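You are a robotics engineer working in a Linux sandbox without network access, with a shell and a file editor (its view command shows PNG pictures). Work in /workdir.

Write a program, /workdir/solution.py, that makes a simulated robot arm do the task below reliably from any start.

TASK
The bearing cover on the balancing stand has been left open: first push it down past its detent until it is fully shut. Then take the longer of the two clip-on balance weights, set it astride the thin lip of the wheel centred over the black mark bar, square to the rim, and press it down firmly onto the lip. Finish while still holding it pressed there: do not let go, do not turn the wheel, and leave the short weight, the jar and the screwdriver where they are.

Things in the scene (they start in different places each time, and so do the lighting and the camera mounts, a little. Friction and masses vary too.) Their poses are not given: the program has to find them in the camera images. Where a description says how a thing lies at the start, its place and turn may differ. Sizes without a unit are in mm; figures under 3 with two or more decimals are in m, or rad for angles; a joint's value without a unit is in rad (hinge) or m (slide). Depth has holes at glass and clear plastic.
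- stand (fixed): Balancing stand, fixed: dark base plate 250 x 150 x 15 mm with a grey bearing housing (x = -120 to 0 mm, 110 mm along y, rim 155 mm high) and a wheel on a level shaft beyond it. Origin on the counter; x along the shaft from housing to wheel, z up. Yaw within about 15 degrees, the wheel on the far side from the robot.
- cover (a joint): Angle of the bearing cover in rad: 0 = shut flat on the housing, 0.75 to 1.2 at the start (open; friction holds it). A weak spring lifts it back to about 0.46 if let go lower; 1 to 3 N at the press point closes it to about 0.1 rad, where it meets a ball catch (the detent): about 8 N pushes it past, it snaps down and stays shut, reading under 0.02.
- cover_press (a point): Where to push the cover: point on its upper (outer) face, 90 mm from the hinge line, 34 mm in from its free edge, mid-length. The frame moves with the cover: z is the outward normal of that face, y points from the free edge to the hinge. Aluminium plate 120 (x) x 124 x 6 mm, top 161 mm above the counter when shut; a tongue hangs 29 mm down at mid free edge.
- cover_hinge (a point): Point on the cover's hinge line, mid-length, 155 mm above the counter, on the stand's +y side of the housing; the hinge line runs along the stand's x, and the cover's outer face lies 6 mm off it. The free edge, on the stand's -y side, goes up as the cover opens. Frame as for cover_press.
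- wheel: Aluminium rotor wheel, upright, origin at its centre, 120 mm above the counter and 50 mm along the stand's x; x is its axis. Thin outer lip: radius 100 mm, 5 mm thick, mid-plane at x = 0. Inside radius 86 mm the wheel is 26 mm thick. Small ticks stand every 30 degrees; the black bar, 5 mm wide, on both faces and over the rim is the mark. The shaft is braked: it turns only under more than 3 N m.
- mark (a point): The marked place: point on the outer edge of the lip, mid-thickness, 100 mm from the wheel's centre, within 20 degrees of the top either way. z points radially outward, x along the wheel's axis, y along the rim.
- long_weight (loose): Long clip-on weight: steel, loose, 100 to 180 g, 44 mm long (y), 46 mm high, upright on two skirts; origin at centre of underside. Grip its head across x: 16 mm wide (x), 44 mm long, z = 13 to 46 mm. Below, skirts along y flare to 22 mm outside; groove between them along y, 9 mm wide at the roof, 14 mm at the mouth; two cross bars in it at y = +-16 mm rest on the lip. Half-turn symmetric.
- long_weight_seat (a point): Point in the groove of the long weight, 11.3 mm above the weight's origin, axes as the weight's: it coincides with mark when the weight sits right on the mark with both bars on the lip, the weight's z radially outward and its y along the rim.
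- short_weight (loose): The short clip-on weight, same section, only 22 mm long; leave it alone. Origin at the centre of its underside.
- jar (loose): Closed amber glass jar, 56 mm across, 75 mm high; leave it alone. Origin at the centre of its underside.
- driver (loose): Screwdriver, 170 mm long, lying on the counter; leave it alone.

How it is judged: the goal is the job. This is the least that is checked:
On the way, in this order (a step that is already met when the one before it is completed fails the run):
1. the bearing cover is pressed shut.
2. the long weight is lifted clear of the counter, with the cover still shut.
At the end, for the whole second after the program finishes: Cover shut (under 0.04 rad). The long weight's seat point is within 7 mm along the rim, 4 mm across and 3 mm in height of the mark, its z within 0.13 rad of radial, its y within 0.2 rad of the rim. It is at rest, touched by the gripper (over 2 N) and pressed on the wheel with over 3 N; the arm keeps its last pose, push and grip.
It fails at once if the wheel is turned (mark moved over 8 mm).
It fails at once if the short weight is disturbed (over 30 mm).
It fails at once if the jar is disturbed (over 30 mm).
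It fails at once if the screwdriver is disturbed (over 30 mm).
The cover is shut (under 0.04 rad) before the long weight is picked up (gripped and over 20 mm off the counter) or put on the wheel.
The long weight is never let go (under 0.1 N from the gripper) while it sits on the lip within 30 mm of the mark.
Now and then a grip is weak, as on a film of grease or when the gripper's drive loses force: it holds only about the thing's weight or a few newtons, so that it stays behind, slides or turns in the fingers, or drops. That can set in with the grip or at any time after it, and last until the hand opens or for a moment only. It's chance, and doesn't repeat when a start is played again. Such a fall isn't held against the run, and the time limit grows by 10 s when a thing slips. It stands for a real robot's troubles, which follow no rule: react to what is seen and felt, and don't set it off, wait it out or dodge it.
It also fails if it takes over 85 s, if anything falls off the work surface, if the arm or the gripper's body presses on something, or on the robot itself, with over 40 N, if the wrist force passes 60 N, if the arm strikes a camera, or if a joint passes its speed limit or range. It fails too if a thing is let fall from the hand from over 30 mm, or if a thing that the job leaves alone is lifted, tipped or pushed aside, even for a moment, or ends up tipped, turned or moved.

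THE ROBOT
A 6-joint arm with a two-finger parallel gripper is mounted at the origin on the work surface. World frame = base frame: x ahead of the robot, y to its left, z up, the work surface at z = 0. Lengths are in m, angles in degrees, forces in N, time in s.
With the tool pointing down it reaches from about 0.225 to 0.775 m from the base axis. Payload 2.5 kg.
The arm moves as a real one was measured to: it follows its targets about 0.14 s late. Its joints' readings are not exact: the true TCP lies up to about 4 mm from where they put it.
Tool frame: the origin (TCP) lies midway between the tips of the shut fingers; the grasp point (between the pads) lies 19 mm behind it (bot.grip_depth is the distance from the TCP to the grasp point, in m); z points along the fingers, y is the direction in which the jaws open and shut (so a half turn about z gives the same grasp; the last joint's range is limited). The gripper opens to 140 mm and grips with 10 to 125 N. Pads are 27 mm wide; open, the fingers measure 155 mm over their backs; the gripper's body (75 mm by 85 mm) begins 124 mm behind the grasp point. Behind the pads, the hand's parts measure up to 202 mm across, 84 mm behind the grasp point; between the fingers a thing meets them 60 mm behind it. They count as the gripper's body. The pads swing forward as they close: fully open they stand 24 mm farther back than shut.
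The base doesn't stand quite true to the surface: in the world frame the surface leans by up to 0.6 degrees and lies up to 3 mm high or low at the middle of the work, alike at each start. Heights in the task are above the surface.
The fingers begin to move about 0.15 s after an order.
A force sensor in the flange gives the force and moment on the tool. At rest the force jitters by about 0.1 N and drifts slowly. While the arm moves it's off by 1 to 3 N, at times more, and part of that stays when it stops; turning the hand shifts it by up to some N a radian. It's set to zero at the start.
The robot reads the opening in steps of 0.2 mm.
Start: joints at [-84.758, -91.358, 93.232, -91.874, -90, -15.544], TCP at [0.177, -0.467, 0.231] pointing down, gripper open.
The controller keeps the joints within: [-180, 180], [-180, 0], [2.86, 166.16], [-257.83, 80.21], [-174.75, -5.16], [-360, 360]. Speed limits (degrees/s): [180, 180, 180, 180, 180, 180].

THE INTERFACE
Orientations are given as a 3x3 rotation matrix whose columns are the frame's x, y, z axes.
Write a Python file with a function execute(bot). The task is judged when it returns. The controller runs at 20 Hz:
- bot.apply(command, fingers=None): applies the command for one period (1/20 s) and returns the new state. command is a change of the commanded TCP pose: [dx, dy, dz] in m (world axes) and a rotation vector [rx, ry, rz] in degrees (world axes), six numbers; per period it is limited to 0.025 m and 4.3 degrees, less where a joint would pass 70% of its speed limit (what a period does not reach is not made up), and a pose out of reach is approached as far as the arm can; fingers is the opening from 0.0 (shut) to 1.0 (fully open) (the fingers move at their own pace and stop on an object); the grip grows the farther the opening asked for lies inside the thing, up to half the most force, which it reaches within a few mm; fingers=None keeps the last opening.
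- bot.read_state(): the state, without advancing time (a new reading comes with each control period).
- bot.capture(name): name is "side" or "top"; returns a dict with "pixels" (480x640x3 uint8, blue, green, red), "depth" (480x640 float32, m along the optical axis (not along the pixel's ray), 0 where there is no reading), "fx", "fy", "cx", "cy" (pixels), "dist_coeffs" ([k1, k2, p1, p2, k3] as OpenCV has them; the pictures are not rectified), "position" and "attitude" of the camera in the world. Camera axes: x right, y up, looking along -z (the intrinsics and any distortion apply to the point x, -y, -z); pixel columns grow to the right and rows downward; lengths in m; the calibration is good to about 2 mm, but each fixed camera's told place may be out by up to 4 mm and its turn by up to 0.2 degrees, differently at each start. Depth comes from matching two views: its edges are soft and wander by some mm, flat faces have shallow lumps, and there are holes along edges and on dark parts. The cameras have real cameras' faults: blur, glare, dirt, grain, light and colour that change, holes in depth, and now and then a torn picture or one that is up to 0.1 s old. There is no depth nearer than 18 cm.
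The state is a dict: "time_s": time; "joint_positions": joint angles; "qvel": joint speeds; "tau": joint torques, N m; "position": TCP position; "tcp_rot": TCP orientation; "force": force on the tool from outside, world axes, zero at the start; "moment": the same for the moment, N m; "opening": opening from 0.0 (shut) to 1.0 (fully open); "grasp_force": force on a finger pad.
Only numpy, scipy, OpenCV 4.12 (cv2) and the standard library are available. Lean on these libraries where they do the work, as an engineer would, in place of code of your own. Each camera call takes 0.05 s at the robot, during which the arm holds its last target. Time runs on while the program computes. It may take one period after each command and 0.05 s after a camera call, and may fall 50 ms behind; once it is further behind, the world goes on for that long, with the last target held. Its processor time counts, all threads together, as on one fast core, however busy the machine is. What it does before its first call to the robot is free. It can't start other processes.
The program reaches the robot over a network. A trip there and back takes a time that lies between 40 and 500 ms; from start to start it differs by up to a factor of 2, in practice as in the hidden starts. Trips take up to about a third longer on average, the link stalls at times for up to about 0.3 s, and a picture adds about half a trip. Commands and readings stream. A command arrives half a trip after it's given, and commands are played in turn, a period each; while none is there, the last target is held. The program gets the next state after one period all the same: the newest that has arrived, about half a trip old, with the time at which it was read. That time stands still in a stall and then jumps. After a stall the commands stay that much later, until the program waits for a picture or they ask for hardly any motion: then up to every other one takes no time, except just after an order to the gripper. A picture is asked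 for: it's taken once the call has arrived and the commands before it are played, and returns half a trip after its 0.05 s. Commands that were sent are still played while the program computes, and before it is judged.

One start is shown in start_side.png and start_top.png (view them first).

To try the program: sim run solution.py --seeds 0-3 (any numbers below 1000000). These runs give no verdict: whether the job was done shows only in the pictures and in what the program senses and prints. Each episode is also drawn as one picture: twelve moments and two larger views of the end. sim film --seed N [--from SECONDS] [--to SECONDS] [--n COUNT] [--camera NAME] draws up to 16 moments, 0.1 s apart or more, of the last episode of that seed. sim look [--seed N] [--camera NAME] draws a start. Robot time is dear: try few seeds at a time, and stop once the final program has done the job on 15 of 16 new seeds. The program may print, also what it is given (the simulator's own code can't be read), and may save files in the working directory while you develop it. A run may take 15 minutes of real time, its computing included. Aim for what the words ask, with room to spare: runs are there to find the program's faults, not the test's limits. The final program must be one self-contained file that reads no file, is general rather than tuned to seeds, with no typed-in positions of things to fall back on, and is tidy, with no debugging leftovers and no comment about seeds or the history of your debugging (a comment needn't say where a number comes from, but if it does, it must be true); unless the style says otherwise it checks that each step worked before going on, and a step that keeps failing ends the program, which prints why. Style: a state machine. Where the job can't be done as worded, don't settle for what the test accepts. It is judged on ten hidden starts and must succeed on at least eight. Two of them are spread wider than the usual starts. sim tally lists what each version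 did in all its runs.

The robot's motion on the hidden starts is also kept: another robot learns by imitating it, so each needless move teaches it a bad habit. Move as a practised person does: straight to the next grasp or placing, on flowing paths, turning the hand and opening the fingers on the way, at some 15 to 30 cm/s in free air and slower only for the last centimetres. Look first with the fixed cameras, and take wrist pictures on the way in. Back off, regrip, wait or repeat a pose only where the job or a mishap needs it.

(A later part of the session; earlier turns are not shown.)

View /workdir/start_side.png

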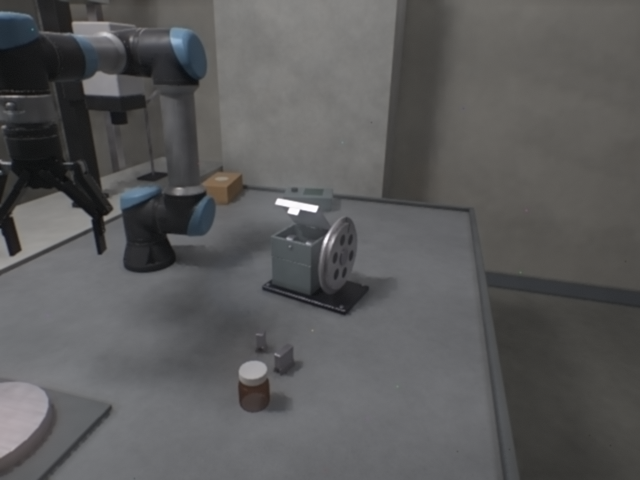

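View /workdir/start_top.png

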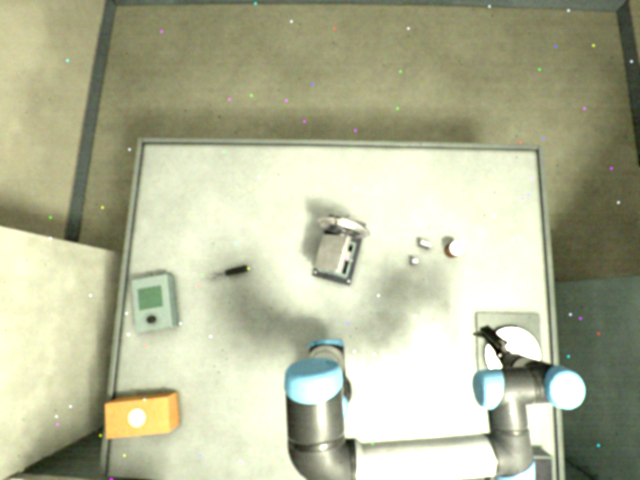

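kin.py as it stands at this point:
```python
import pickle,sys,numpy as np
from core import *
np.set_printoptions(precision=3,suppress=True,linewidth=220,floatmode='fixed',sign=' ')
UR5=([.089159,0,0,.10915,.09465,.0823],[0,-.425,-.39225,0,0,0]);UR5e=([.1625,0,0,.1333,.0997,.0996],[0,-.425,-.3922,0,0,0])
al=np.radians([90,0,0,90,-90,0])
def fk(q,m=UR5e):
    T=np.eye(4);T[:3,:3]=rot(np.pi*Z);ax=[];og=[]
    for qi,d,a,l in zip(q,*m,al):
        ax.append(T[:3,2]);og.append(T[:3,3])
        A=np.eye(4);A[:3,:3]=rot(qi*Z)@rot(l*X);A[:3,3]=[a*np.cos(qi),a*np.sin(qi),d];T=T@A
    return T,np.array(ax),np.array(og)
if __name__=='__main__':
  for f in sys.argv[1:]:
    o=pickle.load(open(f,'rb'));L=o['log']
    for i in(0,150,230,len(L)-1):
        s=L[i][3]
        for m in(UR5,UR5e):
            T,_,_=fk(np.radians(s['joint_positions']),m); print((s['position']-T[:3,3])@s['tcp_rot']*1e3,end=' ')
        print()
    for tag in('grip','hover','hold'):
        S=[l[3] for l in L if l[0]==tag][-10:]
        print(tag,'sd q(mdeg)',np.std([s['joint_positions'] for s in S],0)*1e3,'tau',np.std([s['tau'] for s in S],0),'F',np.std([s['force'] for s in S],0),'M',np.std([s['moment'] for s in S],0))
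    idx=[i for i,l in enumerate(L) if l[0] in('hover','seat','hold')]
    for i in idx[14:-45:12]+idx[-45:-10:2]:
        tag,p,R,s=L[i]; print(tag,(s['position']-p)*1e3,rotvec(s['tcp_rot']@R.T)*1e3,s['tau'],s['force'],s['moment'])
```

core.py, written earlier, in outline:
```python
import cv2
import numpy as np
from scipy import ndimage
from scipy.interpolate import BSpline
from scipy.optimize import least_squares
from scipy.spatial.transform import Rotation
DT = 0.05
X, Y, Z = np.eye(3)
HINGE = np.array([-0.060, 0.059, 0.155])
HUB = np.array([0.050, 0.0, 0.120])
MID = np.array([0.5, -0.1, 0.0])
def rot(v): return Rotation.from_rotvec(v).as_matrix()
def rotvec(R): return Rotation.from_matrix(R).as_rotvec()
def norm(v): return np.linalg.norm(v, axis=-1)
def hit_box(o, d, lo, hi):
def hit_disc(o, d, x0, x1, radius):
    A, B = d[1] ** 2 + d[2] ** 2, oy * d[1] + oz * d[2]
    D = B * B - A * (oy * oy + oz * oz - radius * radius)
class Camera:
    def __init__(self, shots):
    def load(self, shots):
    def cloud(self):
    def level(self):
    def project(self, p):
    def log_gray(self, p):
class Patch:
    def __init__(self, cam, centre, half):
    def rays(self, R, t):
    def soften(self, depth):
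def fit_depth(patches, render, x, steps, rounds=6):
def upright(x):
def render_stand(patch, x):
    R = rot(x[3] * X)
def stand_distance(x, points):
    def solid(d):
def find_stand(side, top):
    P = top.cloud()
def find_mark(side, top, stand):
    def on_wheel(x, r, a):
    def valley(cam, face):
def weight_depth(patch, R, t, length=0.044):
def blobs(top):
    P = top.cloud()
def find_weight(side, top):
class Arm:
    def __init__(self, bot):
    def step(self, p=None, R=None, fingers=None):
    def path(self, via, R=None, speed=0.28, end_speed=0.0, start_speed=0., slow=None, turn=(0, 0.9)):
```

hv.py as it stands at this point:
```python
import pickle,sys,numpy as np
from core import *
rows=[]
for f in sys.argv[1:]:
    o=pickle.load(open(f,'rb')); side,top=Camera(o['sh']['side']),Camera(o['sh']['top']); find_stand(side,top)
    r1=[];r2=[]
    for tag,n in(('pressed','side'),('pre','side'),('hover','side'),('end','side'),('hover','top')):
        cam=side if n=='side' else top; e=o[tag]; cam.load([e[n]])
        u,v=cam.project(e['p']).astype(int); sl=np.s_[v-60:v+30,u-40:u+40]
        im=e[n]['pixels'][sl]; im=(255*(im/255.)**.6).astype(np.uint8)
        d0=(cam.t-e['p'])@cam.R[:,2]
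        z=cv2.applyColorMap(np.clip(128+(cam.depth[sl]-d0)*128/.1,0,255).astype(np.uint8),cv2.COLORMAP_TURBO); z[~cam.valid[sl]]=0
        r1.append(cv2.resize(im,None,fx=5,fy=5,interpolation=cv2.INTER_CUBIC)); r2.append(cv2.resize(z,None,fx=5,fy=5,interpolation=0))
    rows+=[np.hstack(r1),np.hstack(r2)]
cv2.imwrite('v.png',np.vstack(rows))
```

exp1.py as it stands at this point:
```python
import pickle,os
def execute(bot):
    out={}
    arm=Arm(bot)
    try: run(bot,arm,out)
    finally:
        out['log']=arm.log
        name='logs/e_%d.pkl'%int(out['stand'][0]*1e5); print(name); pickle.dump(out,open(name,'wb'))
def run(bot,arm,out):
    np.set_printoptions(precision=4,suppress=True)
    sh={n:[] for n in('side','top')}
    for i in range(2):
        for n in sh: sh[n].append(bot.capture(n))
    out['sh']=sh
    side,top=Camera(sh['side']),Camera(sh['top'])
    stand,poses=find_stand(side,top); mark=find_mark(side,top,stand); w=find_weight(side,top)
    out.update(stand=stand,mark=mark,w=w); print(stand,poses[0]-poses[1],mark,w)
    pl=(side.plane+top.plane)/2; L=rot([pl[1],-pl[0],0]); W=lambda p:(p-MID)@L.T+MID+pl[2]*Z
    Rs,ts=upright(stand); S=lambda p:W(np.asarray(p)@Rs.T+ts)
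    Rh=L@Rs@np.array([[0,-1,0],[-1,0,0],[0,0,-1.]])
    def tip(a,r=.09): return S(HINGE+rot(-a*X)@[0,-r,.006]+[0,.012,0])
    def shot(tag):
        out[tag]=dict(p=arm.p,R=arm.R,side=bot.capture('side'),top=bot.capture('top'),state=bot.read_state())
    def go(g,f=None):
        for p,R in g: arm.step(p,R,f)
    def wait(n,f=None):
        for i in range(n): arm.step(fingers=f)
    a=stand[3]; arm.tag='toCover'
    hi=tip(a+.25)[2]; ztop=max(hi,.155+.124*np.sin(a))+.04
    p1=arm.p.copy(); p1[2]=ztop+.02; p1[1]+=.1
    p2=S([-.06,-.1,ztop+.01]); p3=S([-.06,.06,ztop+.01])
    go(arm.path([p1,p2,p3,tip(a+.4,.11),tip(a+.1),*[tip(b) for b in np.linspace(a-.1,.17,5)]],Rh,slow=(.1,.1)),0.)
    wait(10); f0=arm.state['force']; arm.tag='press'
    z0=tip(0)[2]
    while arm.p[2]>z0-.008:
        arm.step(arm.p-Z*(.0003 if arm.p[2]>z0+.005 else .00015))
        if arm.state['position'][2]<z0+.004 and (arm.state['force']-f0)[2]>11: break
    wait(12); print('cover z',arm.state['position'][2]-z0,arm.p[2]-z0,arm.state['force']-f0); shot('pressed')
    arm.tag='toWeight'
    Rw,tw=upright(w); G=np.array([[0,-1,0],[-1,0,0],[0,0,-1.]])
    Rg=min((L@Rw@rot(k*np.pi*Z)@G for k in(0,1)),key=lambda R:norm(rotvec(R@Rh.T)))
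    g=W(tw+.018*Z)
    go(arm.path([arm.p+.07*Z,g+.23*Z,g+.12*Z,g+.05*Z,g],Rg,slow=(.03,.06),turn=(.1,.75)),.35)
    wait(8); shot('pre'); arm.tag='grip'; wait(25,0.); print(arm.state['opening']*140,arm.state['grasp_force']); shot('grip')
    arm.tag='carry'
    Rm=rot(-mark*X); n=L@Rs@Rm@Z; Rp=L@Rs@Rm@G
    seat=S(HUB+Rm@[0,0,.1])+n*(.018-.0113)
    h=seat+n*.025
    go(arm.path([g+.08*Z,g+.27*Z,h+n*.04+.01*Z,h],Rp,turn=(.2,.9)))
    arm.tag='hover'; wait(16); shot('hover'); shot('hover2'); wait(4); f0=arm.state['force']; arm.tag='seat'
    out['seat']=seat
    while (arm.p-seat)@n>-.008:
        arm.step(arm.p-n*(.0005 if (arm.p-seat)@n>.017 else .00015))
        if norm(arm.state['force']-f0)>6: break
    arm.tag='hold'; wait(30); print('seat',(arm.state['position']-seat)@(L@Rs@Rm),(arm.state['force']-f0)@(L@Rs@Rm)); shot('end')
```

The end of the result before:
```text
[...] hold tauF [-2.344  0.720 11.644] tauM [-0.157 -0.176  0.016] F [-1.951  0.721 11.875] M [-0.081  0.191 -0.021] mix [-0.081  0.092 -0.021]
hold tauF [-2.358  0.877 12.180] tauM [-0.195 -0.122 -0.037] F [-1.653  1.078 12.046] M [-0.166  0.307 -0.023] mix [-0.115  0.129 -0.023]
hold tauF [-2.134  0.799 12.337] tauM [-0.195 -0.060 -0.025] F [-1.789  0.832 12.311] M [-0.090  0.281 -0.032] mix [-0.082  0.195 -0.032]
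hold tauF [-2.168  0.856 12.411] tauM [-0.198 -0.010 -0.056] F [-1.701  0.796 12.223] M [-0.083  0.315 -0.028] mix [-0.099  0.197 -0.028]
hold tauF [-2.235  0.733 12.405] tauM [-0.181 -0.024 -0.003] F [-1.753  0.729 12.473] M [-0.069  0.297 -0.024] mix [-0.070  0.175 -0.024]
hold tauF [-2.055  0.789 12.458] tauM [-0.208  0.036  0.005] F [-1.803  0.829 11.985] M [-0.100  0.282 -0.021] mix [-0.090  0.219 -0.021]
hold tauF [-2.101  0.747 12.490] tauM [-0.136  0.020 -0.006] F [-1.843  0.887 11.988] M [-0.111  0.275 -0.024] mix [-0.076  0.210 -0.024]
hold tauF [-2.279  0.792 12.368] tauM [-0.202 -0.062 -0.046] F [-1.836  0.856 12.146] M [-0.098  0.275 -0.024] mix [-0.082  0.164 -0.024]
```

```bash
cd /workdir; cat > grav.py <<'EOF'
from kin import *
import glob
A=[];b=[]
for f in glob.glob('logs/e_*.pkl'):
    for tag,p,R,s in pickle.load(open(f,'rb'))['log']:
        if tag in('toCover','toWeight','grip') and s['grasp_force']<.1 and s['time_s']>1:
            T,ax,og=fk(np.radians(s['joint_positions']))
            pts=[og[2],og[3],og[4],og[5],s['position']]
            A.append(np.array([np.cross(ax,pt-og)[:,2]*(np.arange(6)<k+2)*9.81 for k,pt in enumerate(pts)]).T); b.append(s['tau'])
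A=np.array(A);b=np.array(b); w=np.ones(len(A),bool)
for i in range(6):
    m=np.linalg.lstsq(A[w].reshape(-1,5),b[w].ravel(),rcond=None)[0]; r=b-A@m; e=norm(r); w=e<np.percentile(e,50)
print(m,r[w].std(0),r[w].mean(0),r.std(0))
EOF
python3 grav.py
```

```text
[ 6.383  1.367  1.367  0.216  2.492] [ 0.379  0.677  0.352  0.047  0.030  0.073] [-0.268  0.313 -0.309 -0.004 -0.055 -0.006] [ 1.858  1.448  1.688  0.079  0.070  0.157]
```

```bash
cd /workdir; cat >> core.py <<'EOF'

def joint_load(state):
    R, o, axes, origins = rot(np.pi * Z), np.zeros(3), [], []
    for q, d, a, twist in zip(np.radians(state["joint_positions"]), (0.1625, 0, 0, 0.1333, 0.0997, 0.0996),
                              (0, -0.425, -0.3922, 0, 0, 0), np.radians([90, 0, 0, 90, -90, 0])):
        axes.append(R[:, 2]); origins.append(o)
        R = R @ rot(q * Z)
        o, R = o + R @ [a, 0, d], R @ rot(twist * X)
    axes, origins = np.array(axes), np.array(origins)
    tau = state["tau"].copy()
    for k, (mass, at) in enumerate(zip((6.4, 1.4, 1.4, 0.2, 2.5), [*origins[2:], state["position"]]), 2):
        tau[:k] -= 9.81 * mass * np.cross(axes[:k], at - origins[:k])[:, 2]
    return -np.linalg.solve(np.hstack([np.cross(axes, state["position"] - origins), axes]), tau)
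EOF
python3 - <<'EOF'
s=open('exp1.py').read()
a=s.index("    wait(10); f0=arm.state['force']; arm.tag='press'"); b=s.index("    arm.tag='toWeight'")
s=s[:a]+"""    f0=arm.state['force']; arm.tag='press'
    z0=tip(0)[2]
    for i in range(200):
        zm=arm.state['position'][2]
        p=arm.p.copy(); p[2]=min(p[2],max(p[2]-.001,zm-.0016-max(0,zm-z0-.006))); arm.step(p)
        if zm<z0+.007 and (arm.state['force']-f0)[2]>14: break
    dz=arm.state['position'][2]-z0+.0005; out['dz']=dz
    print('cover z',dz,i*.05,arm.state['force']-f0)
"""+s[b:]
s=s.replace("wait(8); shot('pre'); arm.tag='grip'; wait(25,0.); print(arm.state['opening']*140,arm.state['grasp_force']); shot('grip')","arm.tag='grip'; wait(18,0.); print(arm.state['opening']*140,arm.state['grasp_force'])")
s=s.replace("g=W(tw+.018*Z)","g=W(tw+.016*Z)+dz*Z").replace("seat=S(HUB+Rm@[0,0,.1])+n*(.018-.0113)","seat=S(HUB+Rm@[0,0,.1])+n*(.016-.0113)+dz*Z")
s=s[:s.index("    arm.tag='hover'")]+"""    arm.tag='hover'; wait(3); shot('hover'); wait(8); F=L@Rs@Rm; out.update(seat=seat,F=F)
    w0=np.mean([joint_load(l[3]) for l in arm.log[-6:]],0)
    wr=lambda k=1:((np.mean([joint_load(l[3]) for l in arm.log[-k:]],0)-w0).reshape(2,3)@F).ravel()
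    me=lambda:(arm.state['position']-seat)@F
    c=(arm.p-seat)@F
    def st(): arm.step(seat+F@c)
    print('lateral',end=' ')
    arm.tag='enter'
    for i in range(300):
        m=me(); f=wr(2)
        c[2]=max(.003,min(c[2],max(c[2]-.001,m[2]-.0012-max(0,m[2]-.014))))
        if abs(f[0])>1.5: c[0]+=np.sign(f[0])*.00008
        st()
        if m[2]<.0032: break
        if f[2]>8: print('blocked',m,f); return
    side_=[]
    for sg in(1,-1):
        arm.tag='probe'
        for i in range(200):
            c[0]+=sg*.00015; st()
            if -sg*wr(2)[0]>1.5: break
        side_.append(me()[0]); c[0]=me()[0]-sg*.002
    print(np.array(side_)*1e3); out['across']=np.mean(side_); c[0]=np.mean(side_)
    arm.tag='seat'
    for i in range(40):
        c[2]=me()[2]-.0008; st()
    print('seat',me()*1e3,wr(6)); sg=np.sign(wr(6)[3]); arm.tag='slide'; out['w0']=w0; n_=0
    for i in range(140):
        c[2]=me()[2]-.0008; c[1]+=sg*.0001; st(); f=wr(5)
        if sg*f[3]<0:
            if n_==0: out['along']=np.mean([(l[3]['position']-seat)@F for l in arm.log[-5:]],0)[1]; print('balance',me()*1e3,f)
            n_+=1
            if n_>20: break
"""
open('exp2.py','w').write(s)
EOF
cat core.py exp2.py > e.py; sim run e.py --seeds 2-7
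```

```text
seed 2: ran (27.01 s, 0.39 s of it while the program computed)
  peaks (forces smoothed over 0.04 s; joint_speed as a share of its limit): {'wrist_N': 26.84, 'joint_speed': 0.35}
  printed:
    mark bar -9.0 (0.31) holes -9.2 (0.97)
    [ 0.4737  0.1361 -0.2038  1.0239] [-0.0049  0.001  -0.0067  0.0132] -0.15964766817389123 [ 0.4621 -0.3971 -2.3889]
    cover z 0.005126651588780923 1.1500000000000001 [-8.297  -3.9546 16.1176]
    13.650999999999998 62.62561798095703
    lateral [1.9804 2.0113]
    seat [ 1.5218  0.068  -0.7342] [-9.1464 -0.8827 13.8141  0.0766  0.0364 -0.0184]
    balance [ 1.554   1.4146 -0.8533] [-10.7383  -4.254   17.836   -0.0077   0.0571  -0.0106]
    logs/e_47366.pkl
seed 3: ran (19.42 s, 0.51 s of it while the program computed)
  peaks (forces smoothed over 0.04 s; joint_speed as a share of its limit): {'wrist_N': 21.8, 'joint_speed': 0.27}
  printed:
    mark bar 2.2 (0.26) holes 22.0 (0.35)
    [0.5861 0.086  0.0315 0.7919] [0.0004 0.0023 0.0048 0.01  ] 0.039269908169872414 [ 0.4897 -0.2243 -1.2537]
    cover z 0.005418908882289297 1.25 [-7.3433 -2.9601 16.9597]
    13.650999999999998 62.64158248901367
    lateral blocked [ 0.0002 -0.      0.0076] [-1.7283  0.0115  8.5031 -0.1177 -0.1601 -0.0007]
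    logs/e_58611.pkl
seed 4: ran (40.56 s, 0.44 s of it while the program computed)
  peaks (forces smoothed over 0.04 s; joint_speed as a share of its limit): {'wrist_N': 20.95, 'joint_speed': 0.3}
  printed:
    mark bar 6.0 (0.22) holes 4.5 (0.97)
    [ 0.5978  0.1031 -0.2126  1.0342] [ 0.0004 -0.0005  0.0001 -0.0106] 0.0881108739906113 [ 0.5555 -0.3361 -1.6522]
    cover z 0.00338927139188358 1.8 [-6.4011 -2.9405 15.1175]
    13.650999999999998 62.64509081840515
    lateral [29.2403 29.6943]
    seat [29.4621  0.0017 -1.249 ] [-0.716  -0.188   0.0557  0.0554 -0.2396 -0.0001]
    logs/e_59777.pkl
seed 5: ran (32.98 s, 0.48 s of it while the program computed)
  peaks (forces smoothed over 0.04 s; joint_speed as a share of its limit): {'wrist_N': 20.79, 'joint_speed': 0.46}
  printed:
    mark bar 4.8 (0.20) holes 4.9 (0.94)
    [ 0.633  -0.0075 -0.103   0.7796] [ 0.0003 -0.0006  0.015  -0.0002] 0.08406271681985314 [ 0.5159 -0.2173 -2.2   ]
    cover z 0.0004635219398352315 3.35 [-4.9372  0.8444 14.7002]
    13.650999999999998 62.608619928359985
    lateral [5.9898 6.3329]
    seat [ 5.8217 -0.03    0.9423] [-6.051  -0.5243  9.3782  0.0809  0.0628  0.0329]
    balance [5.7774 6.9914 0.1597] [-6.8146 -2.7113  9.8155 -0.0017  0.0809 -0.008 ]
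    logs/e_63302.pkl
seed 6: ran (31.11 s, 0.42 s of it while the program computed)
  peaks (forces smoothed over 0.04 s; joint_speed as a share of its limit): {'wrist_N': 23.78, 'joint_speed': 0.3}
  printed:
    mark bar -5.2 (0.27) holes -5.1 (0.96)
    [ 0.5435  0.1406 -0.0645  1.1901] [0.0038 0.0035 0.009  0.0175] -0.09019239598424376 [ 0.568  -0.2305 -1.5214]
    cover z 0.0016692174123446586 2.5 [-6.9138 -3.7778 14.4819]
    13.650999999999998 62.64840602874756
    lateral [5.0525 5.114 ]
    seat [4.8445 0.0671 0.8548] [-5.7723  0.0573 10.9072 -0.1215  0.0723 -0.0016]
    balance [ 4.8148 -2.5784  0.6556] [-6.1314  3.4062 11.9117  0.0082  0.0755  0.0028]
    logs/e_54346.pkl
seed 7: ran (27.77 s, 0.48 s of it while the program computed)
  peaks (forces smoothed over 0.04 s; joint_speed as a share of its limit): {'wrist_N': 24.53, 'joint_speed': 0.31}
  printed:
    mark bar -14.5 (0.30) holes -15.1 (0.98)
    [ 0.5081  0.0072 -0.1424  0.8778] [-0.0018  0.0009  0.0043  0.009 ] -0.25937414462646974 [ 0.6251 -0.2868 -3.1524]
    cover z 0.0019883560702338705 1.75 [-7.1085 -1.5341 14.5871]
    13.650999999999998 62.69533038139343
    lateral [6.4759 6.3946]
    seat [ 6.0892 -0.1014 -0.4345] [-8.2124 -0.083  13.9725  0.1557  0.0664  0.0274]
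    balance [ 6.0794  3.863  -0.7979] [-8.6018 -2.7719 14.8205 -0.0248  0.0966  0.0064]
    logs/e_50805.pkl
seed 2 drawn, picture: /workdir/pics/film_22_2.png
seed 3 drawn, picture: /workdir/pics/film_22_3.png
seed 4 drawn, picture: /workdir/pics/film_22_4.png
seed 5 drawn, picture: /workdir/pics/film_22_5.png
seed 6 drawn, picture: /workdir/pics/film_22_6.png
seed 7 drawn, picture: /workdir/pics/film_22_7.png
6 run
```

```bash
cd /workdir; cat > hv.py <<'EOF'
import pickle,sys,numpy as np
from core import *
r1=[];r2=[]
for f in sys.argv[1:]:
    o=pickle.load(open(f,'rb')); side,top=Camera(o['sh']['side']),Camera(o['sh']['top']); find_stand(side,top)
    cam=side; e=o['hover']; cam.load([e['side']])
    u,v=cam.project(e['p']).astype(int); sl=np.s_[v-60:v+30,u-33:u+33]
    im=e['side']['pixels'][sl]; im=(255*(im/im.max())**.6).astype(np.uint8)
    d0=(cam.t-e['p'])@cam.R[:,2]
    z=cv2.applyColorMap(np.clip(128+(cam.depth[sl]-d0)*128/.1,0,255).astype(np.uint8),cv2.COLORMAP_TURBO); z[~cam.valid[sl]]=0
    r1.append(cv2.resize(im,None,fx=5,fy=5,interpolation=cv2.INTER_CUBIC)); r2.append(cv2.resize(z,None,fx=5,fy=5,interpolation=0))
cv2.imwrite('v.png',np.vstack([np.hstack(r1),np.hstack(r2)]))
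EOF
python3 hv.py logs/e_{47366,58611,59777,63302,54346,50805}.pkl
cat > lg2.py <<'EOF'
import pickle,sys,numpy as np
from core import *
np.set_printoptions(precision=2,suppress=True,linewidth=200,floatmode='fixed',sign=' ')
o=pickle.load(open(sys.argv[1],'rb')); tags=sys.argv[2].split(','); k=int(sys.argv[3]); F=o['F']
w0=np.mean([joint_load(l[3]) for l in o['log'] if l[0]=='hover'][-6:],0)
for i,(tag,p,R,s) in enumerate(o['log']):
    if tag in tags and i%k==0: print(i,tag,'%.2f'%s['time_s'],(p-o['seat'])@F*1e3,(s['position']-o['seat'])@F*1e3,((joint_load(s)-w0).reshape(2,3)@F).ravel(),'%.1f %.1f'%(s['opening']*140,s['grasp_force']))
EOF
python3 lg2.py logs/e_58611.pkl carry,hover,enter 4;python3 lg2.py logs/e_59777.pkl carry,hover,enter 4; python3 lg2.py logs/e_63302.pkl enter,probe,seat,slide 5
```

View /workdir/v.png

View /workdir/pics/film_22_4.png

```text
184 carry 11.22 [-156.17 -303.17 -208.79] [-156.00 -302.93 -220.37] [ 1.18  1.19  7.00 -0.03  0.61  0.03] 13.7 62.6
188 carry 11.41 [-155.80 -303.87 -173.16] [-156.27 -302.73 -219.91] [ 1.19  1.23 -3.20 -0.37  0.14 -0.01] 13.7 62.2
192 carry 11.62 [-153.30 -301.02 -119.03] [-156.37 -303.04 -205.91] [ 0.12  1.54 -6.56 -0.74 -0.59 -0.03] 13.7 62.2
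196 carry 11.82 [-146.02 -288.54  -65.36] [-155.60 -303.67 -168.99] [-3.02  1.93 -4.89 -0.73 -1.43 -0.17] 13.7 62.2
200 carry 12.02 [-131.87 -261.96  -18.82] [-152.33 -300.28 -116.01] [-3.15  0.54  0.88  0.07 -0.94 -0.39] 13.7 62.2
204 carry 12.22 [-111.66 -222.64   14.70] [-144.43 -286.74  -62.99] [-2.30 -1.60  2.64  0.89 -0.46 -0.22] 13.7 62.2
208 carry 12.43 [ -88.47 -176.87   36.25] [-129.12 -257.89  -15.84] [-0.16 -2.14  4.70  1.12  0.49 -0.04] 13.7 62.2
212 carry 12.62 [ -64.18 -128.61   49.75] [-109.64 -219.89   15.27] [ 1.02 -0.26  3.84  0.38  0.78  0.01] 13.7 62.2
216 carry 12.82 [-39.40 -79.15  56.07] [ -85.58 -172.24   37.31] [ 0.82  0.81  2.16 -0.09  0.56  0.12] 13.7 62.2
220 carry 13.02 [-15.25 -30.80  52.45] [ -62.33 -125.98   49.81] [ 0.46  0.95  1.60 -0.22  0.37  0.21] 13.7 62.2
224 carry 13.22 [-1.54 -3.18 36.16] [-37.56 -76.57  55.57] [ 2.04  0.92  3.39 -0.20  1.05  0.32] 13.7 62.1
228 carry 13.42 [  0.00   0.00  25.00] [-14.52 -30.11  50.84] [19.09  7.30 13.00 -2.20  7.83  0.26] 12.9 68.2
232 hover 14.43 [  0.00   0.00  25.00] [-0.06  0.02 24.86] [-0.06 -0.04  0.01 -0.00 -0.01  0.02] 12.9 68.3
236 hover 14.63 [  0.00   0.00  25.00] [-0.06  0.01 24.86] [ 0.07 -0.00  0.05 -0.03  0.04 -0.00] 12.9 68.3
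240 enter 14.83 [-0.00  0.00 24.00] [-0.06  0.01 24.85] [-0.00 -0.02  0.01  0.00 -0.01 -0.01] 12.9 68.3
244 enter 15.03 [  0.00   0.00  20.00] [-0.06  0.02 24.86] [ 0.04 -0.02  0.06  0.02  0.04  0.02] 12.9 68.3
248 enter 15.23 [  0.16   0.00  16.00] [-0.03 -0.01 23.13] [ 0.61  0.05  0.80 -0.01  0.32  0.01] 12.9 68.3
252 enter 15.44 [  0.16   0.00  12.80] [-0.05  0.02 19.10] [-0.62 -0.10 -0.24  0.02 -0.24  0.03] 12.9 68.3
256 enter 15.63 [  0.16   0.00  12.80] [  0.08   0.01  15.28] [ 0.09  0.01  0.04 -0.01  0.03 -0.01] 12.9 68.3
260 enter 15.84 [  0.00   0.00  11.86] [  0.08   0.02  12.82] [-0.77 -0.15 -0.72  0.01 -0.33  0.01] 12.9 68.3
264 enter 16.03 [-0.00  0.00 11.47] [  0.10   0.02  12.65] [ 1.86  0.14  1.68 -0.04  0.84  0.01] 12.9 68.3
268 enter 16.24 [  0.00   0.00  10.65] [-0.05  0.01 11.62] [-0.87 -0.13 -0.65  0.04 -0.38  0.01] 12.9 68.3
272 enter 16.44 [  0.00   0.00  10.15] [-0.05  0.01 11.25] [ 0.60  0.08  0.75  0.00  0.28 -0.00] 12.9 68.3
276 enter 16.63 [ 0.00  0.00  9.38] [-0.06  0.01 10.41] [-0.39 -0.05 -0.31  0.03 -0.16 -0.02] 12.9 68.3
280 enter 16.83 [-0.00  0.00  8.84] [-0.06  0.02  9.92] [ 0.26  0.05  0.26 -0.04  0.06 -0.01] 12.9 68.3
284 enter 17.02 [-0.00  0.00  8.15] [-0.07  0.02  9.20] [-0.16 -0.02 -0.13  0.01 -0.08 -0.00] 12.9 68.3
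288 enter 17.24 [-0.00  0.00  7.54] [-0.06  0.01  8.59] [ 0.23  0.03  0.30  0.00  0.10  0.02] 12.9 68.3
292 enter 17.44 [ 0.00 -0.00  6.91] [-0.02 -0.00  8.01] [-0.25 -0.01  2.49 -0.07  0.06 -0.00] 12.9 68.5
296 enter 17.64 [-0.00  0.00  6.65] [ 0.09 -0.03  7.80] [-0.77 -0.00  5.92 -0.11  0.04 -0.02] 12.9 68.9
300 enter 17.83 [-0.08  0.00  6.46] [ 0.17 -0.04  7.63] [-1.74 -0.02  8.69 -0.16 -0.19  0.01] 12.9 69.3
208 carry 12.01 [   1.37 -427.83 -240.36] [   1.54 -427.44 -246.58] [-0.22  2.46  5.60 -0.33  0.28 -0.08] 13.7 62.6
212 carry 12.21 [   1.35 -429.81 -211.49] [   1.26 -427.32 -246.01] [-0.70  3.26 -2.80 -0.61 -0.42 -0.13] 15.3 17.6
216 carry 12.41 [   1.30 -429.56 -161.06] [   1.14 -428.27 -232.55] [-1.99  3.75 -4.90 -0.94 -1.13 -0.22] 15.5 8.4
220 carry 12.61 [   1.22 -418.60 -107.33] [   1.36 -430.15 -196.50] [-3.40  2.74 -3.43 -0.54 -1.50 -0.19] 0.0 0.0
224 carry 12.81 [   1.11 -391.75  -59.64] [   1.65 -427.06 -144.28] [-1.16  0.34  2.02  0.44 -0.17 -0.38] 0.0 0.0
228 carry 13.01 [   0.97 -351.04  -22.95] [   1.65 -411.16  -92.19] [ 1.56 -1.57  4.18  1.11  1.04 -0.22] 0.0 0.0
232 carry 13.21 [   0.83 -302.64    3.00] [   1.57 -379.60  -47.83] [ 2.79 -1.15  5.25  0.97  1.57 -0.09] 0.0 0.0
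236 carry 13.41 [   0.68 -251.00   21.85] [   1.41 -336.21  -14.63] [ 1.70  0.46  3.92  0.30  1.12 -0.05] 0.0 0.0
240 carry 13.61 [   0.53 -197.84   35.89] [   1.24 -286.72    8.99] [-0.10  1.42  1.67 -0.21  0.27 -0.01] 0.0 0.0
244 carry 13.81 [   0.38 -143.74   45.75] [   1.06 -234.61   26.34] [-0.87  1.48  0.57 -0.30 -0.14  0.06] 0.0 0.0
248 carry 14.01 [  0.23 -89.01  50.93] [   0.91 -181.19   39.11] [-1.45  1.23  0.01 -0.29 -0.41  0.14] 0.0 0.0
252 carry 14.21 [  0.09 -35.79  48.60] [   0.77 -126.91   47.60] [-1.63  0.81  0.21 -0.26 -0.48  0.22] 0.0 0.0
256 carry 14.41 [ 0.01 -4.26 35.49] [  0.63 -72.15  50.77] [ 2.33  2.58  3.75 -0.92  1.19  0.29] 0.0 0.0
260 carry 14.61 [  0.00   0.00  25.00] [  0.33 -24.73  44.94] [13.01 11.60 11.39 -4.08  5.61  0.11] 0.0 0.0
264 hover 15.45 [  0.00   0.00  25.00] [  0.00   0.00  24.99] [-0.05 -0.02 -0.07  0.01 -0.03  0.01] 0.0 0.0
268 hover 15.65 [  0.00   0.00  25.00] [-0.00  0.00 25.00] [-0.15 -0.02 -0.13  0.02 -0.07 -0.01] 0.0 0.0
272 enter 15.85 [  0.00   0.00  24.00] [  0.00   0.01  24.99] [ 0.01  0.03 -0.01 -0.01  0.02 -0.01] 0.0 0.0
276 enter 16.05 [  0.00   0.00  20.00] [ 0.02 -0.00 24.92] [ 3.53  1.33  3.60 -0.56  1.60  0.02] 0.0 0.0
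280 enter 16.25 [  0.24   0.00  16.00] [ 0.01 -0.01 22.03] [ 0.21  0.23  0.33 -0.10  0.13 -0.04] 0.0 0.0
284 enter 16.45 [  0.24   0.00  12.80] [  0.16   0.00  18.09] [ 0.39  0.17  0.21 -0.06  0.14  0.01] 0.0 0.0
288 enter 16.65 [  0.24   0.00  12.80] [  0.22   0.00  14.15] [-2.42 -0.93 -2.60  0.38 -1.10  0.00] 0.0 0.0
292 enter 16.85 [  0.08   0.00  11.75] [  0.22   0.00  12.87] [-0.32 -0.17 -0.34  0.06 -0.15  0.03] 0.0 0.0
296 enter 17.05 [  0.16   0.00  11.37] [  0.16   0.00  12.28] [-0.50 -0.19 -0.39  0.07 -0.22  0.02] 0.0 0.0
300 enter 17.25 [  0.16   0.00  10.53] [  0.09   0.00  11.64] [-0.24 -0.09  0.10  0.02 -0.10  0.05] 0.0 0.0
304 enter 17.45 [ 0.16  0.00  9.89] [  0.15   0.00  10.87] [-0.25 -0.07 -0.40  0.03 -0.17  0.00] 0.0 0.0
308 enter 17.65 [ 0.16  0.00  9.23] [  0.16   0.00  10.28] [ 0.21  0.16  0.33 -0.06  0.10 -0.03] 0.0 0.0
312 enter 17.85 [ 0.16 -0.00  8.51] [ 0.16 -0.00  9.53] [ 0.03  0.03  0.05 -0.03  0.02  0.01] 0.0 0.0
316 enter 18.04 [ 0.16  0.00  7.87] [ 0.16 -0.00  8.92] [ 0.10  0.13  0.15 -0.04  0.05 -0.01] 0.0 0.0
320 enter 18.25 [ 0.16  0.00  7.16] [ 0.16  0.00  8.20] [ 0.05 -0.01  0.23 -0.01  0.09 -0.01] 0.0 0.0
324 enter 18.45 [ 0.16  0.00  6.50] [ 0.16  0.01  7.52] [ 0.20  0.11  0.22 -0.04  0.12  0.02] 0.0 0.0
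328 enter 18.65 [ 0.16  0.00  5.81] [ 0.16  0.00  6.85] [ 0.22  0.08  0.33 -0.09  0.13 -0.00] 0.0 0.0
332 enter 18.85 [ 0.16  0.00  5.14] [ 0.16  0.01  6.16] [ 0.12  0.06  0.15 -0.02  0.05  0.01] 0.0 0.0
336 enter 19.05 [ 0.16  0.00  4.46] [ 0.16  0.00  5.50] [ 0.04  0.01  0.02  0.02 -0.03  0.03] 0.0 0.0
340 enter 19.25 [ 0.16  0.00  3.77] [ 0.15  0.01  4.80] [ 0.17  0.05  0.24 -0.05  0.09  0.01] 0.0 0.0
344 enter 19.45 [ 0.16  0.00  3.10] [ 0.16  0.01  4.13] [ 0.28  0.17  0.31 -0.04  0.13 -0.02] 0.0 0.0
348 enter 19.65 [ 0.16  0.00  3.00] [ 0.15  0.00  3.44] [ 0.30  0.12  0.33 -0.09  0.12  0.01] 0.0 0.0
270 enter 16.78 [ 0.00 -0.00 24.00] [-0.05  0.03 24.86] [ 0.02  0.03 -0.08  0.01 -0.03 -0.00] 13.7 62.1
275 enter 17.03 [  0.00   0.00  19.00] [-0.05  0.03 24.86] [-0.10 -0.07 -0.16  0.07 -0.09  0.03] 13.7 62.1
280 enter 17.28 [ 0.24 -0.00 14.00] [-0.03  0.01 22.21] [ 0.50  0.04  0.45  0.01  0.23  0.02] 13.7 62.1
285 enter 17.53 [  0.24   0.00  12.80] [  0.03   0.03  17.30] [-0.54  0.01 -0.19 -0.01 -0.22 -0.02] 13.7 62.1
290 enter 17.78 [ 0.16 -0.00 12.33] [  0.15   0.03  13.07] [-1.90 -0.20 -1.89  0.10 -0.85  0.01] 13.7 62.1
295 enter 18.03 [  0.08   0.00  11.49] [  0.19   0.02  12.68] [-0.00  0.06  0.00 -0.04 -0.01 -0.00] 13.7 62.1
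300 enter 18.28 [  0.16   0.00  10.73] [  0.04   0.03  11.68] [-0.94 -0.12 -0.79  0.03 -0.45  0.02] 13.7 62.1
305 enter 18.53 [ 0.16 -0.00 10.16] [  0.06   0.02  11.30] [ 0.87  0.08  0.85 -0.01  0.39  0.02] 13.7 62.1
310 enter 18.78 [ 0.16  0.00  9.29] [  0.10   0.02  10.32] [-0.19  0.02 -0.22 -0.01 -0.11 -0.01] 13.7 62.1
315 enter 19.03 [ 0.16  0.00  8.79] [ 0.12  0.02  9.85] [ 0.68  0.04  0.70 -0.01  0.30  0.02] 13.7 62.1
320 enter 19.28 [ 0.16  0.00  7.88] [ 0.11  0.02  8.94] [-0.20 -0.01 -0.13  0.01 -0.09  0.00] 13.7 62.1
325 enter 19.53 [ 0.16 -0.00  7.34] [ 0.11  0.02  8.38] [ 0.32  0.02  0.32 -0.02  0.12  0.03] 13.7 62.1
330 enter 19.78 [ 0.16  0.00  6.49] [ 0.11  0.03  7.56] [-0.03 -0.04  0.07  0.06 -0.01  0.03] 13.7 62.1
335 enter 20.03 [ 0.16 -0.00  5.89] [ 0.11  0.02  6.92] [ 0.26 -0.01  0.36  0.01  0.14 -0.01] 13.7 62.1
340 enter 20.28 [ 0.16  0.00  5.10] [ 0.11  0.02  6.18] [ 0.18 -0.04  0.24 -0.00  0.08  0.04] 13.7 62.1
345 enter 20.53 [ 0.16  0.00  4.44] [ 0.11  0.02  5.48] [ 0.18  0.01  0.28  0.01  0.10 -0.02] 13.7 62.1
350 enter 20.77 [ 0.16 -0.00  3.70] [ 0.11  0.03  4.80] [ 0.03 -0.06  0.22 -0.00  0.03  0.04] 13.7 62.1
355 enter 21.03 [ 0.16  0.00  3.01] [ 0.11  0.02  4.05] [ 0.02 -0.02  0.10  0.01 -0.01 -0.00] 13.7 62.1
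360 enter 21.28 [ 0.16 -0.00  3.00] [ 0.11  0.03  3.36] [ 0.13  0.01  0.20  0.02  0.05 -0.00] 13.7 62.1
365 probe 21.53 [ 0.46  0.00  3.00] [ 0.10  0.03  2.89] [-0.02  0.03  0.16  0.00  0.02 -0.01] 13.7 62.1
370 probe 21.78 [ 1.21  0.00  3.00] [ 0.11  0.02  2.86] [-0.81 -0.03 -0.20  0.03 -0.31 -0.01] 13.7 62.1
375 probe 22.03 [ 1.96 -0.00  3.00] [ 0.65  0.04  2.86] [ 0.21  0.06  0.30 -0.04  0.11 -0.04] 13.7 62.1
380 probe 22.28 [ 2.71  0.00  3.00] [ 1.39  0.04  2.86] [ 0.12  0.01  0.23  0.03  0.06  0.02] 13.7 62.1
385 probe 22.53 [ 3.46  0.00  3.00] [ 2.14  0.03  2.87] [ 0.00 -0.04  0.16  0.03 -0.02  0.02] 13.7 62.1
390 probe 22.78 [ 4.21  0.00  3.00] [ 2.89  0.02  2.86] [ 0.24  0.02  0.38 -0.00  0.15 -0.01] 13.7 62.1
395 probe 23.02 [ 4.96 -0.00  3.00] [ 3.61  0.02  2.86] [ 0.06 -0.03  0.32  0.02  0.05  0.01] 13.7 62.1
400 probe 23.28 [ 5.71  0.00  3.00] [ 4.39  0.02  2.87] [-0.14 -0.01  0.10 -0.00 -0.07  0.02] 13.7 62.1
405 probe 23.52 [ 6.46  0.00  3.00] [ 5.12  0.03  2.86] [-0.10 -0.03  0.15  0.04 -0.05  0.03] 13.7 62.1
410 probe 23.78 [ 7.21 -0.00  3.00] [ 5.84  0.03  2.84] [-0.74 -0.06  0.36  0.00  0.05  0.02] 13.7 62.1
415 probe 24.03 [ 3.54 -0.00  3.00] [ 6.18  0.03  2.78] [-5.03 -0.23  1.46  0.00  0.01  0.01] 13.7 62.2
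420 seat 24.28 [ 6.16  0.00  1.95] [ 5.81 -0.02  2.73] [ 2.12 -0.11  0.85  0.03  0.90  0.03] 13.7 62.1
425 seat 24.53 [ 6.16  0.00  2.10] [ 3.32  0.02  2.89] [-0.92 -0.11 -0.08  0.05 -0.29 -0.00] 13.7 62.1
430 seat 24.78 [ 6.16 -0.00  1.22] [ 5.72  0.05  1.93] [ 1.88  0.30  2.14 -0.06  1.39 -0.00] 13.7 62.1
435 seat 25.03 [ 6.16 -0.00  1.11] [ 5.83  0.05  1.87] [-1.82  0.11  2.60 -0.04  0.51  0.00] 13.7 62.2
440 seat 25.28 [ 6.16  0.00  0.44] [ 5.77  0.02  1.23] [-4.65 -0.22  3.34  0.03 -0.15  0.02] 13.7 62.5
445 seat 25.53 [ 6.16  0.00  0.37] [ 5.79  0.00  1.11] [-4.35 -0.18  6.05 -0.03  0.26 -0.04] 13.7 62.7
450 seat 25.78 [ 6.16 -0.00  0.21] [ 5.81 -0.02  1.01] [-5.62 -0.41  8.07  0.03  0.05 -0.01] 13.7 62.9
455 seat 26.03 [ 6.16 -0.00  0.16] [ 5.82 -0.03  0.95] [-6.16 -0.60  9.17  0.09  0.00  0.06] 13.7 63.1
460 slide 26.28 [ 6.16  0.10  0.14] [ 5.82 -0.03  0.94] [-6.11 -0.47  9.74  0.08  0.10  0.02] 13.7 63.1
465 slide 26.53 [ 6.16  0.60  0.12] [ 5.83 -0.03  0.92] [-6.23 -0.53  9.94  0.06  0.05  0.02] 13.7 63.1
470 slide 26.78 [ 6.16  1.10  0.12] [ 5.82  0.13  0.92] [-6.49 -1.42 10.09  0.12  0.04 -0.00] 13.7 63.2
475 slide 27.03 [ 6.16  1.60  0.10] [ 5.82  0.41  0.89] [-6.39 -2.28  9.96  0.09  0.13  0.01] 13.7 63.1
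480 slide 27.28 [ 6.16  2.10  0.07] [ 5.81  0.92  0.86] [-6.32 -2.16  9.51  0.07  0.08  0.02] 13.7 63.1
485 slide 27.53 [ 6.16  2.60  0.01] [ 5.80  1.43  0.80] [-6.25 -2.05  9.40  0.06  0.07  0.01] 13.7 63.1
490 slide 27.78 [ 6.16  3.10 -0.04] [ 5.81  1.94  0.76] [-6.25 -2.09  9.44  0.09  0.14  0.04] 13.7 63.1
495 slide 28.03 [ 6.16  3.60 -0.09] [ 5.80  2.45  0.70] [-6.30 -2.01  9.20  0.05  0.05  0.02] 13.7 63.1
500 slide 28.28 [ 6.16  4.10 -0.15] [ 5.79  2.96  0.63] [-6.28 -2.03  9.34  0.06  0.12  0.02] 13.7 63.1
505 slide 28.53 [ 6.16  4.60 -0.21] [ 5.79  3.45  0.58] [-6.31 -2.03  9.18  0.11  0.06  0.06] 13.7 63.1
510 slide 28.78 [ 6.16  5.10 -0.27] [ 5.79  3.97  0.51] [-6.22 -1.96  9.23  0.06  0.13  0.01] 13.7 63.1
515 slide 29.03 [ 6.16  5.60 -0.34] [ 5.78  4.47  0.44] [-6.25 -1.85  9.22  0.05  0.14 -0.03] 13.7 63.1
520 slide 29.28 [ 6.16  6.10 -0.42] [ 5.78  4.98  0.38] [-6.25 -1.89  9.18  0.08  0.16 -0.00] 13.7 63.1
525 slide 29.53 [ 6.16  6.60 -0.49] [ 5.77  5.48  0.30] [-6.49 -1.91  9.12  0.11  0.08  0.02] 13.7 63.1
530 slide 29.78 [ 6.16  7.10 -0.56] [ 5.76  5.99  0.23] [-6.53 -1.90  9.12  0.09  0.08 -0.02] 13.7 63.1
535 slide 30.03 [ 6.16  7.60 -0.60] [ 5.77  6.41  0.18] [-6.67 -2.28  9.53  0.06  0.10  0.00] 13.7 63.1
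540 slide 30.28 [ 6.16  8.10 -0.63] [ 5.78  6.83  0.17] [-6.79 -2.68  9.89 -0.01  0.11 -0.02] 13.7 63.1
545 slide 30.53 [ 6.16  8.60 -0.65] [ 5.78  7.24  0.15] [-6.92 -3.08  9.83 -0.10  0.01 -0.02] 13.7 63.1
550 slide 30.78 [ 6.16  9.10 -0.67] [ 5.79  7.66  0.13] [-6.95 -3.44 10.01 -0.09  0.05 -0.05] 13.7 63.1
555 slide 31.03 [ 6.16  9.60 -0.67] [ 5.79  8.11  0.12] [-7.14 -3.74  9.94 -0.13 -0.03 -0.03] 13.7 63.2
560 slide 31.28 [ 6.16 10.10 -0.68] [ 5.80  8.53  0.13] [-7.06 -4.06 10.07 -0.18  0.02 -0.04] 13.7 63.2
```

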